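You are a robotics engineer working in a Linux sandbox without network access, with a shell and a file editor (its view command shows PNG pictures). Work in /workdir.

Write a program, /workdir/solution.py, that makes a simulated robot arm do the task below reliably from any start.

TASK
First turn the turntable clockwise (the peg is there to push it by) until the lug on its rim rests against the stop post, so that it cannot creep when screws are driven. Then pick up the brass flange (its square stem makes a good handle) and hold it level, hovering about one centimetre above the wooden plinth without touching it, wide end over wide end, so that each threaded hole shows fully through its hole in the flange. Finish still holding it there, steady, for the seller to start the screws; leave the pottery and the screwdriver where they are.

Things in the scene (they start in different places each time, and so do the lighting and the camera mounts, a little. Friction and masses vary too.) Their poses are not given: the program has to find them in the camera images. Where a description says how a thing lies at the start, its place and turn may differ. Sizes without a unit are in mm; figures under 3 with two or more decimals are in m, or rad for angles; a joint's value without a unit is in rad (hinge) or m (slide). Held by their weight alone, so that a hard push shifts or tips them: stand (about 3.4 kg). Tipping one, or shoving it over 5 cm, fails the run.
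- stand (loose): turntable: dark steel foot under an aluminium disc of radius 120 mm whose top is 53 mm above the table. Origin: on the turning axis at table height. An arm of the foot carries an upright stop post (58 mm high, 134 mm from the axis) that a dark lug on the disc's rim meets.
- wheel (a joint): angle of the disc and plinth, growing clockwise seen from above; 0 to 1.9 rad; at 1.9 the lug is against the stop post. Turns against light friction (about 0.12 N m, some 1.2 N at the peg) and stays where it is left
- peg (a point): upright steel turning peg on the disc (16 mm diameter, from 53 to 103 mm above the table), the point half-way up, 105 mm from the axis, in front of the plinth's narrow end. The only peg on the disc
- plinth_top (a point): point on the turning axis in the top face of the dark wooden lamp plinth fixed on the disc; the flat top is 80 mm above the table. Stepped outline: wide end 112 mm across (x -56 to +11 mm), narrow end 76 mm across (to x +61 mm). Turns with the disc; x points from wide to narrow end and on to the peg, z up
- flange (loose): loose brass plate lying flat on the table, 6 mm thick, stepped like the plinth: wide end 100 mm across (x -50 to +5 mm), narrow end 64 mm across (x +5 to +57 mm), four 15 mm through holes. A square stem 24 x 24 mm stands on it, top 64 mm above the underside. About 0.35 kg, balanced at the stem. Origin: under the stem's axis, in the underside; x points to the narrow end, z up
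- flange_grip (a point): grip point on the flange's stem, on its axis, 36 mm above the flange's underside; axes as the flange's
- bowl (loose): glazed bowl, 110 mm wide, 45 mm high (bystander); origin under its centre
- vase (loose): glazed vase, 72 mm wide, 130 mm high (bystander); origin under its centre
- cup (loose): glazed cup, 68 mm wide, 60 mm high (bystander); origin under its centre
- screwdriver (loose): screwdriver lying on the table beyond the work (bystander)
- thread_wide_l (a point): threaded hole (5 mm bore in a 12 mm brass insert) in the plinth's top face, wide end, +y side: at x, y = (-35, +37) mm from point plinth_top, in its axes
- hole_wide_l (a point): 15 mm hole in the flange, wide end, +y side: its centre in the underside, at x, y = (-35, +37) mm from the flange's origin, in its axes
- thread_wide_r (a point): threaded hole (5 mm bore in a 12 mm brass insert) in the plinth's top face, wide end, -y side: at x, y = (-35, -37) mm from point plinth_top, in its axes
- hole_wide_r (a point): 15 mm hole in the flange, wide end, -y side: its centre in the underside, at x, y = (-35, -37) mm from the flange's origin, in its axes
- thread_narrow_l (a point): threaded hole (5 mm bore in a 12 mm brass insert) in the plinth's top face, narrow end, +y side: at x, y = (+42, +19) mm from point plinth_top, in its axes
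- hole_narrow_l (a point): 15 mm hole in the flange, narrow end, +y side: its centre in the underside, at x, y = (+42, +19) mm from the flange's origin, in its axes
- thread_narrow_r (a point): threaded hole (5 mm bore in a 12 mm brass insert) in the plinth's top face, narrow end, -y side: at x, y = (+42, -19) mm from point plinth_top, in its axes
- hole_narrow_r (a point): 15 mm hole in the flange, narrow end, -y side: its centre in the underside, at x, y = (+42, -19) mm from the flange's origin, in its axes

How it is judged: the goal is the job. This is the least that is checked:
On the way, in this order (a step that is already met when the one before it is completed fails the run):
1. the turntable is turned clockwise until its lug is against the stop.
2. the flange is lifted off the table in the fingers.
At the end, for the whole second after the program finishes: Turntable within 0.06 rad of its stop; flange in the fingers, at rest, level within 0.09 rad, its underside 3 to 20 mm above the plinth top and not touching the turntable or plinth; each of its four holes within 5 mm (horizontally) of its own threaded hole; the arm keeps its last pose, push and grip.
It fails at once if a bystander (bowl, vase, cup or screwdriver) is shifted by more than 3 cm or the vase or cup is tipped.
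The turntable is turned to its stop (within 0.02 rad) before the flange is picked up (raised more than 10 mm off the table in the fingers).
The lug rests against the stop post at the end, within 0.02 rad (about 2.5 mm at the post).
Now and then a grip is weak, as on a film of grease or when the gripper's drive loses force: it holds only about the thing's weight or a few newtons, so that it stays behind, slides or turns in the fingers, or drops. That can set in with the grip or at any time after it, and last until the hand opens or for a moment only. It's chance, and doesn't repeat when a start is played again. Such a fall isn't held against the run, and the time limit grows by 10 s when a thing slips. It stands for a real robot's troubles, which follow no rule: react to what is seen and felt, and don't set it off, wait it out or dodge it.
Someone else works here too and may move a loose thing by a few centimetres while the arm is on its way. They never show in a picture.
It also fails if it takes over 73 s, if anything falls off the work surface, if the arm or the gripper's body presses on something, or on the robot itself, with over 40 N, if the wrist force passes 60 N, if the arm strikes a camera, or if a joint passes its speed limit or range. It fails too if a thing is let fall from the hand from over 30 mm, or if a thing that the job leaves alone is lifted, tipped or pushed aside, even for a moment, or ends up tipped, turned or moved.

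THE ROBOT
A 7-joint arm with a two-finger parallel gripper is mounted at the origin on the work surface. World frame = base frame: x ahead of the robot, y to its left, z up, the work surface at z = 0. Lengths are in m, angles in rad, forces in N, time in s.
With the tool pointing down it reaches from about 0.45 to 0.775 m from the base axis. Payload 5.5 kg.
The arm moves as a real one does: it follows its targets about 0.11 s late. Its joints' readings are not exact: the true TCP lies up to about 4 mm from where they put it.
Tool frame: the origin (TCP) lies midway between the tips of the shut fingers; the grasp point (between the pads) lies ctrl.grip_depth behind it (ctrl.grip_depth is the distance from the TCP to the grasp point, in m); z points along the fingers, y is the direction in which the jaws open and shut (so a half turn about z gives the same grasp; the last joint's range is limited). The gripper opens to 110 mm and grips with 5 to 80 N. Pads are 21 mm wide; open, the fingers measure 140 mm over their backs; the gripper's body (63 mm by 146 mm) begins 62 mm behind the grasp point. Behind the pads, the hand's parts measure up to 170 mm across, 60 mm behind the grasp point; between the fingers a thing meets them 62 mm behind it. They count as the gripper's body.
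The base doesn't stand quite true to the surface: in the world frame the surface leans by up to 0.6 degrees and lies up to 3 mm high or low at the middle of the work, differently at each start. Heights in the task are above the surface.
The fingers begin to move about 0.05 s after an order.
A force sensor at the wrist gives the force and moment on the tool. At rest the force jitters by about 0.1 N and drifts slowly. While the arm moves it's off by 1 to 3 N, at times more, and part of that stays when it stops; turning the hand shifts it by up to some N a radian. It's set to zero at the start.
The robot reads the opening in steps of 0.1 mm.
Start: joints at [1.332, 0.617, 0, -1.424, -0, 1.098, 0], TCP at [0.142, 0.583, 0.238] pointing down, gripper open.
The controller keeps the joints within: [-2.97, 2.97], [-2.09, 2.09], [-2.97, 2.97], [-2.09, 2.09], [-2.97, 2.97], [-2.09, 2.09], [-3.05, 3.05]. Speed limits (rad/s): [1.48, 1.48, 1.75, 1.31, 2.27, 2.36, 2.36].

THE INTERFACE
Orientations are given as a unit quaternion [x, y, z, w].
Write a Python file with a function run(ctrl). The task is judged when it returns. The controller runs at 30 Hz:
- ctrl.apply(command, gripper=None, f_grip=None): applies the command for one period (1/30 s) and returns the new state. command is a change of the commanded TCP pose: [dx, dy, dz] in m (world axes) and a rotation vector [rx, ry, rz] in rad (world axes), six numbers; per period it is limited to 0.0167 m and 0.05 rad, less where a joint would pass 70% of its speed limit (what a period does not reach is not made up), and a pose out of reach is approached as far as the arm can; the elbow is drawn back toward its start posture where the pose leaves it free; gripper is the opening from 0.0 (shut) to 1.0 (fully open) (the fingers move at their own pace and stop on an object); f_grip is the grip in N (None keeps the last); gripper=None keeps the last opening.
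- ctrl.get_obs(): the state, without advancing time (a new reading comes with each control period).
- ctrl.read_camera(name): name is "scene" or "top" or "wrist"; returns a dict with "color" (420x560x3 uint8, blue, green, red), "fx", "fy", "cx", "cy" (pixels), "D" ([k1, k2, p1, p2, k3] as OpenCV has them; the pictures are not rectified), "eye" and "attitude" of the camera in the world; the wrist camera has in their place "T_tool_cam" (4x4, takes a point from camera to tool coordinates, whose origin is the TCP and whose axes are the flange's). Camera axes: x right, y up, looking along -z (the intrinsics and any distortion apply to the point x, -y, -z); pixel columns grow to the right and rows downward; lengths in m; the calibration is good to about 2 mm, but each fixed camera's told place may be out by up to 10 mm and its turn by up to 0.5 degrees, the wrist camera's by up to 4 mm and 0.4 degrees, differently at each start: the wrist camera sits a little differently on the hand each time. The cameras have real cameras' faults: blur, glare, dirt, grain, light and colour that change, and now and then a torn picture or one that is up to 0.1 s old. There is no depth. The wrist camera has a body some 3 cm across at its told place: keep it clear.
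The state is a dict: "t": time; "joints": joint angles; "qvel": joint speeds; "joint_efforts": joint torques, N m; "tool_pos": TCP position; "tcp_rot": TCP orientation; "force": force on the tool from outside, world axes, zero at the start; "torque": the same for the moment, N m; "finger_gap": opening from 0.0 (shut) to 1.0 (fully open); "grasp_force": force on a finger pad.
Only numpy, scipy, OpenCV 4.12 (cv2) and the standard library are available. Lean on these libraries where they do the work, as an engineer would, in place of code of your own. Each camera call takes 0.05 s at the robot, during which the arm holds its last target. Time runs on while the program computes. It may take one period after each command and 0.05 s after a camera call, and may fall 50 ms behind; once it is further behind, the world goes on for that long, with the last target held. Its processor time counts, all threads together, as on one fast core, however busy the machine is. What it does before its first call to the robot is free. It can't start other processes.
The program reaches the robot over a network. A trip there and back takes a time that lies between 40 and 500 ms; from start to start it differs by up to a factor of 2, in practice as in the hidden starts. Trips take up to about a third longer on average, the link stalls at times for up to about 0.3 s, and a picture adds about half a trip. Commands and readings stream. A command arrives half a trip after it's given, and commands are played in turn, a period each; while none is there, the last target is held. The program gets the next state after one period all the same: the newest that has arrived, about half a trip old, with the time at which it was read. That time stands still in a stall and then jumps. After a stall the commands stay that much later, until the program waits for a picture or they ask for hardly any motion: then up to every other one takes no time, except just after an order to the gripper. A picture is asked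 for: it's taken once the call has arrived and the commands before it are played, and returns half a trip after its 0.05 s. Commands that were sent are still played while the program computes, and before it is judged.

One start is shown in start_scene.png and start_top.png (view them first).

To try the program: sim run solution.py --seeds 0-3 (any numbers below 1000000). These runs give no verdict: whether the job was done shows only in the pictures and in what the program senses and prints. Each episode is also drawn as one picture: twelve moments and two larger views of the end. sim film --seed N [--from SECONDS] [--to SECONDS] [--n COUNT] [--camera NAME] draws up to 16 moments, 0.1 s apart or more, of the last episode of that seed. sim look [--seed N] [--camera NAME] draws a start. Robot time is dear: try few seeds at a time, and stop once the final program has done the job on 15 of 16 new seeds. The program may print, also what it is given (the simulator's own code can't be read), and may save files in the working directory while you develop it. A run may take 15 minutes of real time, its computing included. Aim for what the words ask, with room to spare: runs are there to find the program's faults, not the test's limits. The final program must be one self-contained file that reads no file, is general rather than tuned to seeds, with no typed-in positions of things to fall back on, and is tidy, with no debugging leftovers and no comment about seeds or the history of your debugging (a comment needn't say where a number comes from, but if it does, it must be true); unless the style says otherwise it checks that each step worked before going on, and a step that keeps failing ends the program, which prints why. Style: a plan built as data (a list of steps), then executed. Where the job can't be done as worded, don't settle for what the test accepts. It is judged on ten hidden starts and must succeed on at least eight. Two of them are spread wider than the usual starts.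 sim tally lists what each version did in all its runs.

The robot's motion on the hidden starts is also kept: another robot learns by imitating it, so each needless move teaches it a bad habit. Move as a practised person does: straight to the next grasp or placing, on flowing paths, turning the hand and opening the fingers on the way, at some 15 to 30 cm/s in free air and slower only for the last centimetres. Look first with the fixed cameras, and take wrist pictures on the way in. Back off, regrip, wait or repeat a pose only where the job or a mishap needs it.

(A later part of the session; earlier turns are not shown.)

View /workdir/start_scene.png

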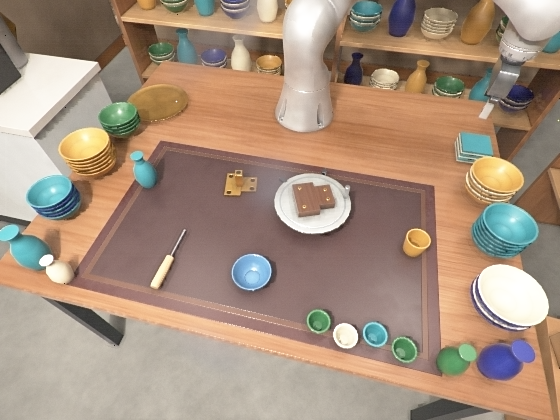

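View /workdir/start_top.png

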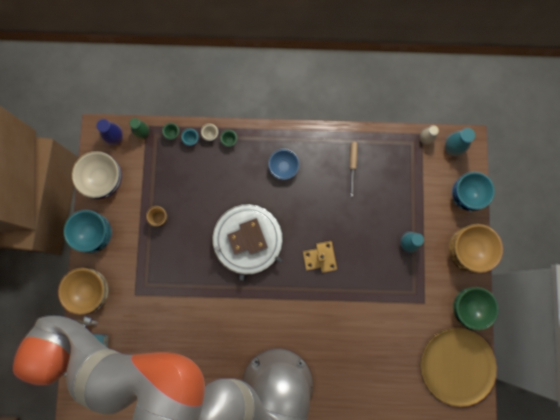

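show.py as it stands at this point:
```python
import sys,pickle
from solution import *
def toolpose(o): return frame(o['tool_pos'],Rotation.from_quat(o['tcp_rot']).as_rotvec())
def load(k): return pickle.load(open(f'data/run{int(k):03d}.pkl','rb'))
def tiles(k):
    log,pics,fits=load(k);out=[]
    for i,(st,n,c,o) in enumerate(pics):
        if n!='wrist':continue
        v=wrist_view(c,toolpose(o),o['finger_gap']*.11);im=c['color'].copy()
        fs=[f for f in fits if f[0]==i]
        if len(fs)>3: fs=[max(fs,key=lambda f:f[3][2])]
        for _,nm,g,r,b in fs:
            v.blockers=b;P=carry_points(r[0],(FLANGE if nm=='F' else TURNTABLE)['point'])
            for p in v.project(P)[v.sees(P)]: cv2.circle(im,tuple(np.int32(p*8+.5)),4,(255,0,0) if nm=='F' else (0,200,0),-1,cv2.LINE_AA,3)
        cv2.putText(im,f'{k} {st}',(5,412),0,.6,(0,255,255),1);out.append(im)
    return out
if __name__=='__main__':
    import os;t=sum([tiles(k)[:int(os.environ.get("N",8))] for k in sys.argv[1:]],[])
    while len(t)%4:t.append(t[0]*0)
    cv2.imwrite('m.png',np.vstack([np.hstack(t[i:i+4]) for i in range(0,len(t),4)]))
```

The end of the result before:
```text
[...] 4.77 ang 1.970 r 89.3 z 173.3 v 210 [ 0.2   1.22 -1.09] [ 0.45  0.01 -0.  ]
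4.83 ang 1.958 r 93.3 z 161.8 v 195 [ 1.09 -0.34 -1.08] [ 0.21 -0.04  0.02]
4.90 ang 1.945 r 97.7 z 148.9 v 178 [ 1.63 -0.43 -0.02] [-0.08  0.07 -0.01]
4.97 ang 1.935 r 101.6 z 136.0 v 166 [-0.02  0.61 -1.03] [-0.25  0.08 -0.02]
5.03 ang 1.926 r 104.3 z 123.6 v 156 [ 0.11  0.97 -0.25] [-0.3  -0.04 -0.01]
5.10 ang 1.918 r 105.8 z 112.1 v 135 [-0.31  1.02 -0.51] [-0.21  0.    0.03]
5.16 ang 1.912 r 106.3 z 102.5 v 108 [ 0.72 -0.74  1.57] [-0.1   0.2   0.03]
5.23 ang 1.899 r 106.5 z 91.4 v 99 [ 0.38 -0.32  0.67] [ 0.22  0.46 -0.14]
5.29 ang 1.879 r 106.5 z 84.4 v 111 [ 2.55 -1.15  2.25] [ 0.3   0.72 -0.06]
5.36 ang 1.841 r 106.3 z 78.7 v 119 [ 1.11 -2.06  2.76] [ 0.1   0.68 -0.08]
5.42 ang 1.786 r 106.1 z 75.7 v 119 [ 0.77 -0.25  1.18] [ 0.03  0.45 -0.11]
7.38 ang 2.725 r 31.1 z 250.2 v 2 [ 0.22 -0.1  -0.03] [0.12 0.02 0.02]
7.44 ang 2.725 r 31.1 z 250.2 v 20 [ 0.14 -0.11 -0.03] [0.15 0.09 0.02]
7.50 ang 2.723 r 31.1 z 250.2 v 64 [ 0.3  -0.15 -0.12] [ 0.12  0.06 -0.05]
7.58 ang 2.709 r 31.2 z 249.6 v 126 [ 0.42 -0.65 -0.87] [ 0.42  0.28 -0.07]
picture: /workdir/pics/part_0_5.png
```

```bash
cd /workdir; python3 -c "
from show import *
np.set_printoptions(precision=3,suppress=True,linewidth=220)
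for k in (7,8,9,10):
  log,pics,fits=load(k);print(k)
  for st,cmd,g,o in log[-7:]:
    R=toolpose(o)[:3,:3]
    print(o['t'],'%.1f'%(o['tool_pos'][2]*1e3),o['force']@R,o['torque']@R,'%.1f'%o['grasp_force'],R[:,2])
for k in range(3,11):
  log,pics,fits=load(k);seen=set()
  for i,nm,g,r,b in fits:
    st,n,c,o=pics[i]
    if n!='wrist' or nm!='F' or st in seen or 'over' in st[-5:] and st!='hover':continue
    seen.add(st);T=toolpose(o)
    v=wrist_view(c,T,o['finger_gap']*.11)
    f=v.fit(FLANGE,r[0],LOOSE);h=np.linalg.inv(T)@f.pose
    print(k,st,(np.linalg.inv(T)@r[0])[:3,3]*1e3,h[:3,3]*1e3,h[:2,2],round(f.quality,2))
"
```

View /workdir/pics/part_0_5.png

```text
7
14.5333 108.9 [-0.048 -0.148  3.036] [ 0.026 -0.029  0.005] 10.0 [-0.  0. -1.]
14.5667 108.6 [-0.223 -0.37   3.185] [ 0.014 -0.025  0.004] 10.0 [-0.  0. -1.]
14.6 108.4 [ 0.001 -0.917  1.709] [ 0.249 -0.022  0.006] 10.0 [-0.  0. -1.]
14.6333 108.1 [-1.209 -0.013  3.174] [-0.005 -0.24   0.001] 10.0 [-0.  0. -1.]
14.6667 107.8 [-0.298 -0.291  3.16 ] [ 0.026 -0.026 -0.006] 10.0 [-0.  0. -1.]
14.7 107.6 [ 0.265 -0.197  1.535] [-0.012 -0.012 -0.007] 10.0 [-0.  0. -1.]
14.7333 107.3 [ 0.655 -0.351 -0.849] [-0.039  0.01  -0.011] 10.0 [-0.  0. -1.]
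8
15.9333 115.5 [-0.444 -0.517  2.953] [-0.001 -0.023  0.024] 10.0 [-0. -0. -1.]
15.975 115.2 [-0.353 -0.258  2.755] [ 0.007 -0.013  0.02 ] 10.0 [-0. -0. -1.]
16.0083 114.9 [-0.684 -0.42   2.752] [-0.003 -0.014  0.02 ] 10.0 [-0. -0. -1.]
16.0333 114.7 [-0.543 -0.46   2.618] [ 0.004 -0.023  0.022] 10.0 [-0. -0. -1.]
16.075 114.4 [-0.377 -0.515  2.2  ] [ 0.002 -0.047  0.021] 10.0 [-0. -0. -1.]
16.1 114.2 [-0.522 -0.562  0.648] [ 0.027 -0.006  0.032] 10.0 [-0. -0. -1.]
16.1333 113.9 [  0.219  -2.28  -10.943] [0.473 0.108 0.078] 10.0 [-0. -0. -1.]
9
16.2083 108.7 [0.726 0.207 3.352] [-0.028  0.011 -0.009] 10.0 [-0.001 -0.    -1.   ]
16.25 108.5 [0.519 0.061 3.451] [-0.023  0.011 -0.008] 10.0 [-0.001 -0.    -1.   ]
16.2833 108.2 [0.439 0.301 3.585] [-0.025  0.011 -0.008] 10.0 [-0.001 -0.    -1.   ]
16.3167 108.0 [0.161 0.365 3.683] [-0.019 -0.    -0.007] 10.0 [-0.001 -0.    -1.   ]
16.35 107.7 [0.304 0.191 3.696] [-0.023  0.008 -0.003] 10.0 [-0.001 -0.    -1.   ]
16.3833 107.4 [0.584 0.37  2.985] [-0.023  0.025  0.003] 10.0 [-0.001 -0.    -1.   ]
16.4167 107.2 [  0.548  -1.859 -10.709] [ 0.713 -0.043 -0.007] 10.0 [-0. -0. -1.]
10
18.9167 110.7 [0.286 0.035 3.145] [ 0.014 -0.006 -0.004] 9.9 [-0.001  0.    -1.   ]
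18.9417 110.5 [ 0.478 -0.234  3.162] [ 0.014 -0.01  -0.001] 9.9 [-0.001  0.    -1.   ]
18.9833 110.2 [ 0.242 -0.345  3.621] [ 0.011 -0.015  0.002] 9.9 [-0.001  0.    -1.   ]
19.0083 110.0 [ 0.243 -0.41   3.625] [ 0.01  -0.006 -0.003] 9.9 [-0.001  0.    -1.   ]
19.05 109.7 [ 0.511 -0.499  2.628] [ 0.036 -0.024 -0.003] 10.0 [-0.  0. -1.]
19.0833 109.4 [ 0.719 -0.521  1.151] [-0.057 -0.016 -0.011] 10.0 [-0.  0. -1.]
19.1167 109.2 [ 0.602 -0.653  0.322] [-0.095 -0.014 -0.022] 10.0 [-0.  0. -1.]
3 sight the flange [  1.01    4.624 114.295] [  0.957   4.521 113.534] [0.002 0.01 ] 0.9
3 sight the plinth [-0.434  2.304 25.366] [ 0.286  2.587 25.458] [-0.002  0.   ] 0.9
3 hover [-0.399  2.703 24.451] [ 0.424  2.787 25.498] [-0.005 -0.004] 0.88
4 sight the flange [ -3.025  -2.509 115.132] [ -2.878  -2.538 115.398] [-0.004 -0.01 ] 0.95
4 sight the plinth [ 1.094 -1.312 27.272] [ 0.783 -1.298 27.526] [ 0.026 -0.017] 0.67
4 hover [ 0.994 -1.07  26.784] [ 0.471 -1.139 27.431] [ 0.026 -0.017] 0.79
5 sight the flange [-11.5    18.011 116.154] [-11.415  17.969 115.53 ] [-0.02  -0.013] 0.93
5 sight the plinth [ 0.244 -0.646 24.198] [-0.22  -0.794 25.058] [ 0.014 -0.003] 0.84
5 hover [ 0.2   -0.522 23.811] [ 0.042 -0.673 24.735] [ 0.006 -0.004] 0.9
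6 sight the flange [ 24.746  -8.783 112.835] [ 24.716  -8.805 112.229] [-0.004 -0.02 ] 0.98
6 sight the plinth [-0.208  0.428 25.103] [-0.237  0.424 24.605] [ 0.008 -0.015] 0.81
6 hover [-0.017  0.583 24.614] [-0.052  0.432 24.535] [ 0.004 -0.018] 0.93
7 sight the flange [  2.678  -4.348 110.943] [  2.649  -4.313 110.697] [-0.002 -0.006] 0.87
7 sight the plinth [ 0.026 -0.599 24.522] [ 0.    -0.712 24.473] [0.01  0.023] 0.74
7 hover [ 0.184 -0.534 24.615] [ 0.228 -0.676 23.552] [-0.019  0.   ] 0.78
8 sight the flange [ -1.096   0.718 115.026] [ -1.064   0.691 115.088] [-0.008 -0.012] 0.94
8 sight the plinth [ 0.17  -1.133 26.168] [ 0.091 -1.136 26.632] [ 0.014 -0.011] 0.84
8 hover [ 0.188 -1.156 25.915] [ 0.187 -1.167 26.037] [ 0.005 -0.008] 0.92
9 sight the flange [ -3.629  -3.905 114.162] [ -3.616  -3.926 114.068] [-0.012 -0.01 ] 0.92
9 sight the plinth [ 0.259 -0.197 26.233] [ 0.123 -0.208 26.307] [ 0.013 -0.005] 0.81
9 hover [ 0.098 -0.193 25.666] [-0.019 -0.186 25.549] [ 0.007 -0.008] 0.91
10 sight the flange [  0.968   2.999 112.584] [  0.865   3.023 112.2  ] [0.008 0.001] 0.87
10 sight the plinth [-0.513  1.466 25.227] [-0.506  1.471 24.74 ] [-0.01  -0.002] 0.86
10 hover [-0.527  1.547 25.126] [-0.423  1.526 25.443] [-0.002 -0.009] 0.9
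```

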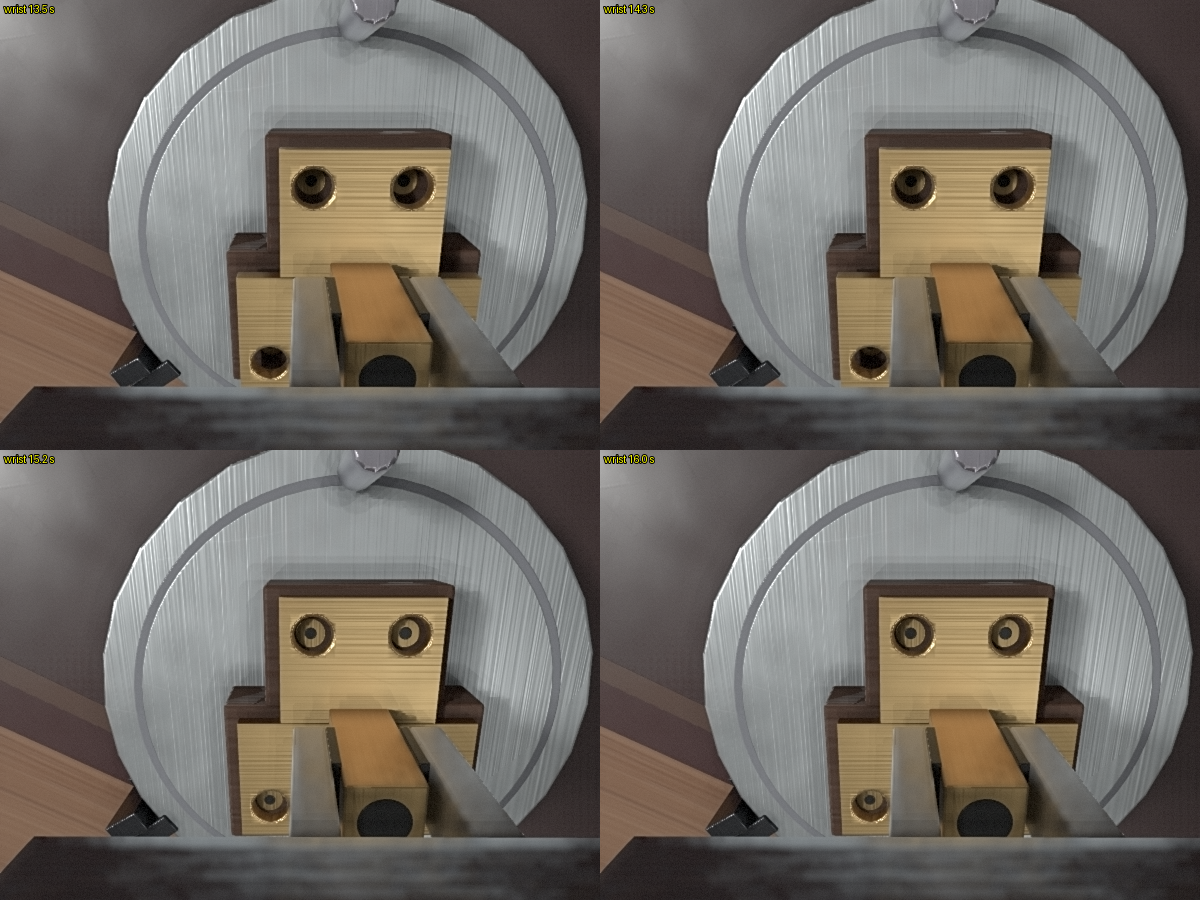

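```bash
cd /workdir; sim film --seed 5 --from 14.2 --to 15.0 --n 4 --camera scene;cp pics/part_0_5.png m2.png; ls -t pics | head -3; sim film --seed 5 --from 14.3 --to 15.2 --n 4 --camera wrist; f=pics/$(ls -t pics | head -1); python3 -c "
import cv2,numpy as np
im=cv2.imread('$f');print(im.shape)
h,w=im.shape[0]//2,im.shape[1]//2
t=[im[j*h:(j+1)*h,i*w:(i+1)*w][100:420,200:560] for j in (0,1) for i in (0,1)]
t=[cv2.resize(x,None,fx=2.5,fy=2.5,interpolation=cv2.INTER_CUBIC) for x in t]
g=[cv2.cvtColor(x,6) for x in t]
cv2.imwrite('m.png',np.vstack([np.hstack([t[0],t[3]]),np.hstack([np.dstack([g[0],g[0],g[1]]),np.dstack([g[0],g[0],g[3]])])]))"
```

View /workdir/m.png

```text
picture: /workdir/pics/part_1_5.png
part_1_5.png
part_0_5.png
film_14_7.png
picture: /workdir/pics/part_2_5.png
(900, 1200, 3)
```

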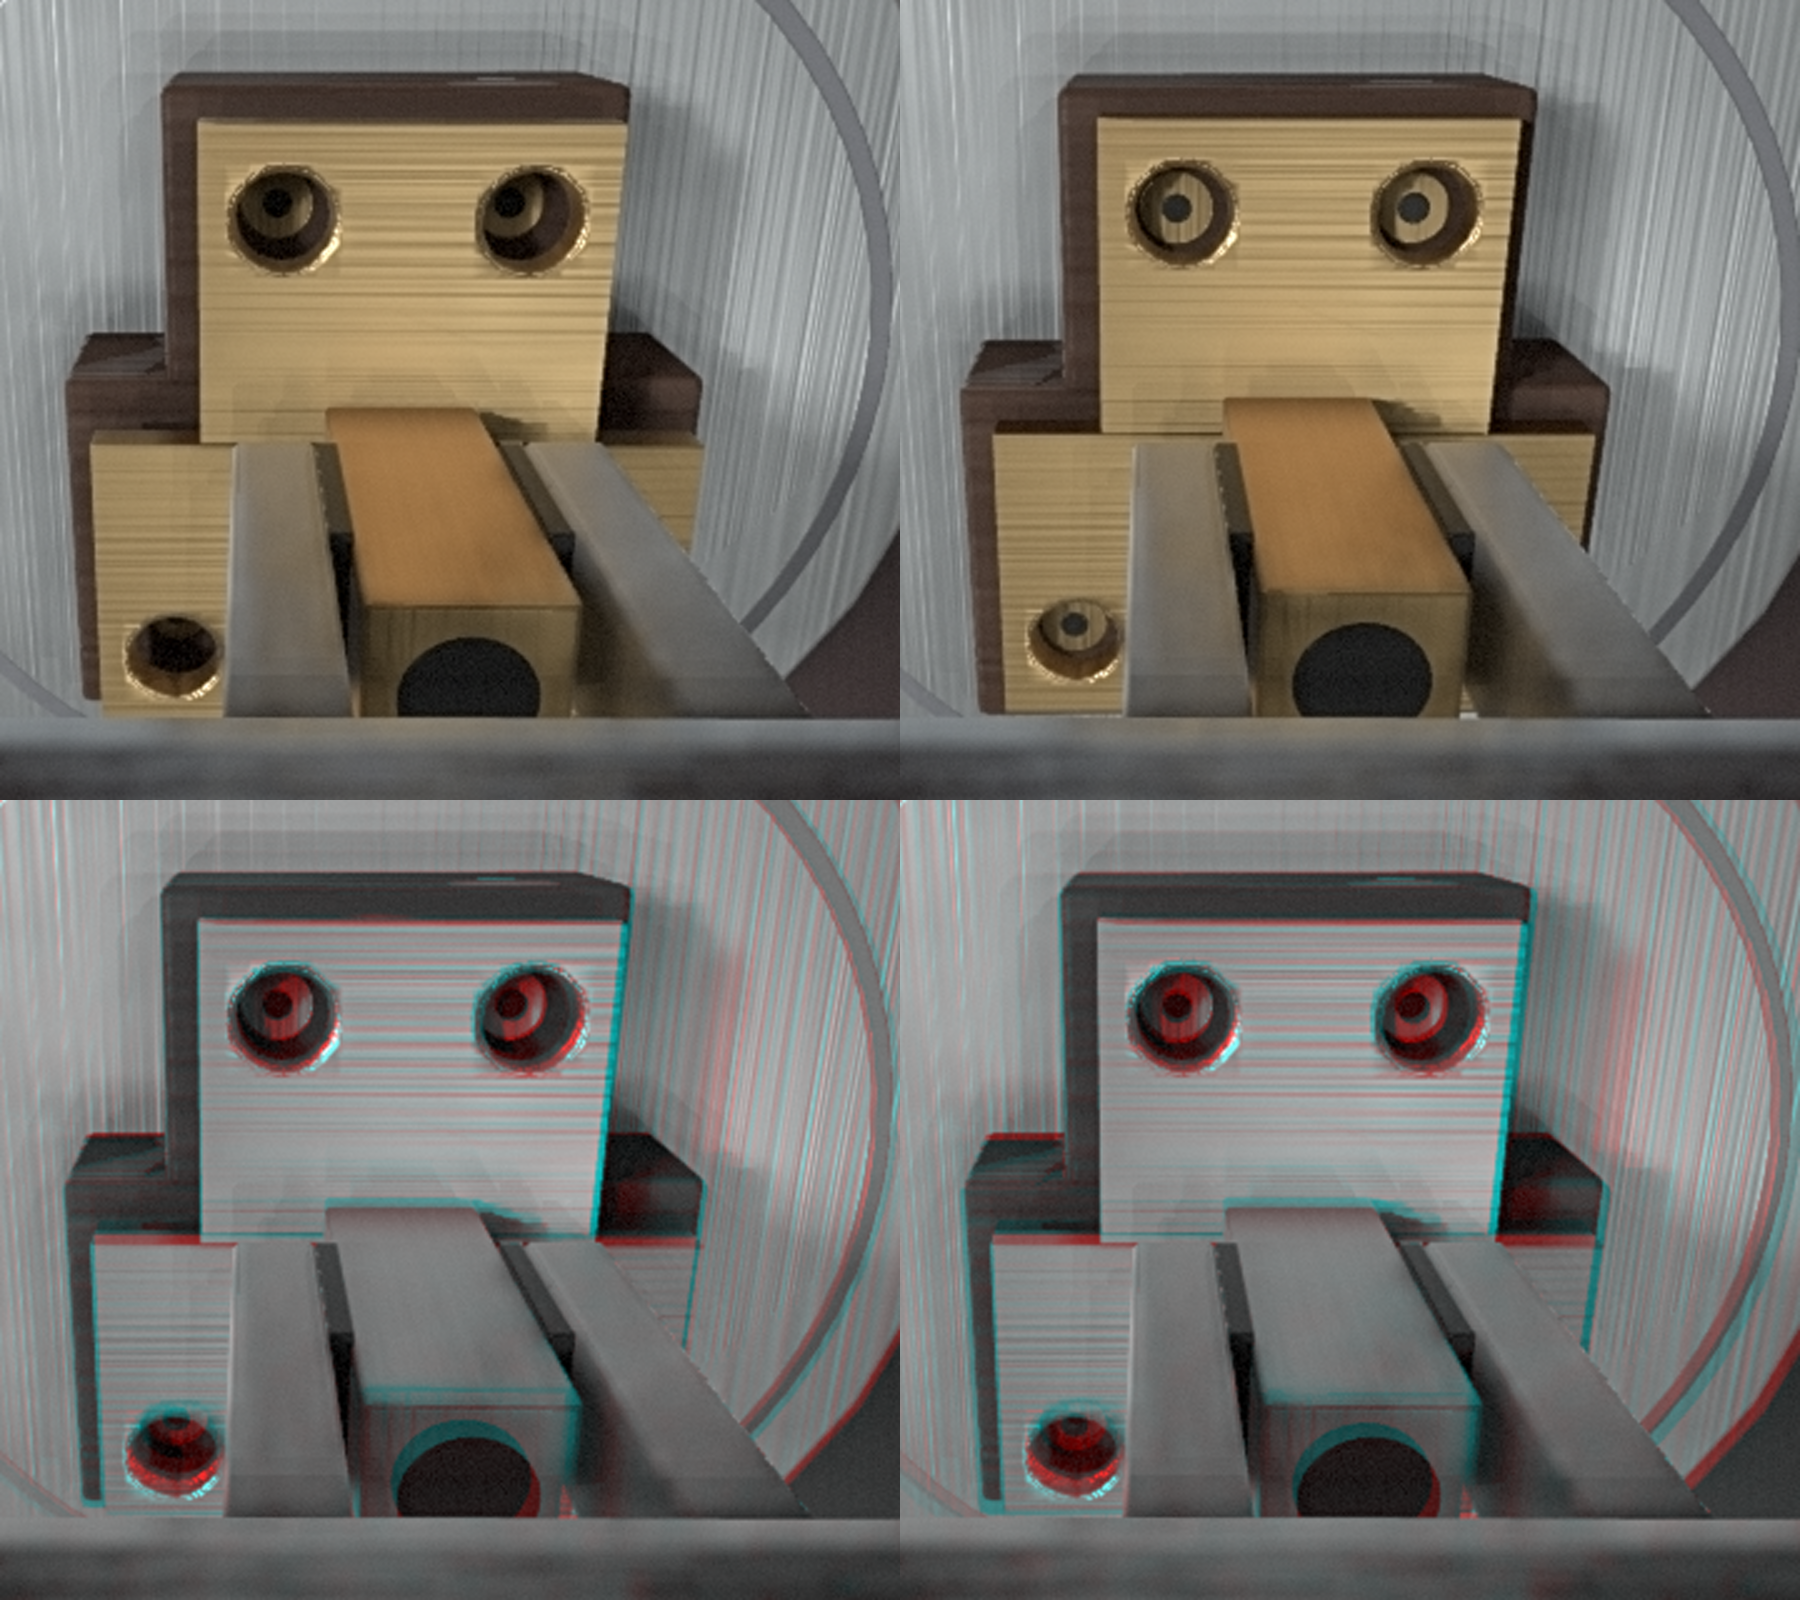

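```bash
cd /workdir; g(){ sim film --seed $1 --from $2 --to $3 --n 16 --camera wrist | awk '{print $2}'; }; a=$(g 5 13.5 15.0); b=$(g 7 18.0 19.5); c=$(g 4 15.2 16.7); d=$(g 6 14.9 16.4); python3 -c "
import cv2,numpy as np
rows=[]
for f in '$a $b $c $d'.split():
    im=cv2.imread(f);print(im.shape)
    h,w=im.shape[0]//4,im.shape[1]//4
    t=[im[j*h:(j+1)*h,i*w:(i+1)*w] for j in range(4) for i in range(4)]
    rows.append(np.hstack([x[int(h*.25):int(h*.98),int(w*.62):int(w*.68)] for x in t]))
m=np.vstack(rows);cv2.imwrite('m.png',cv2.resize(m,None,fx=1800/m.shape[0],fy=1800/m.shape[0],interpolation=cv2.INTER_CUBIC))"
```

View /workdir/m.png

```text
(900, 1200, 3)
(900, 1200, 3)
(900, 1200, 3)
(900, 1200, 3)
```

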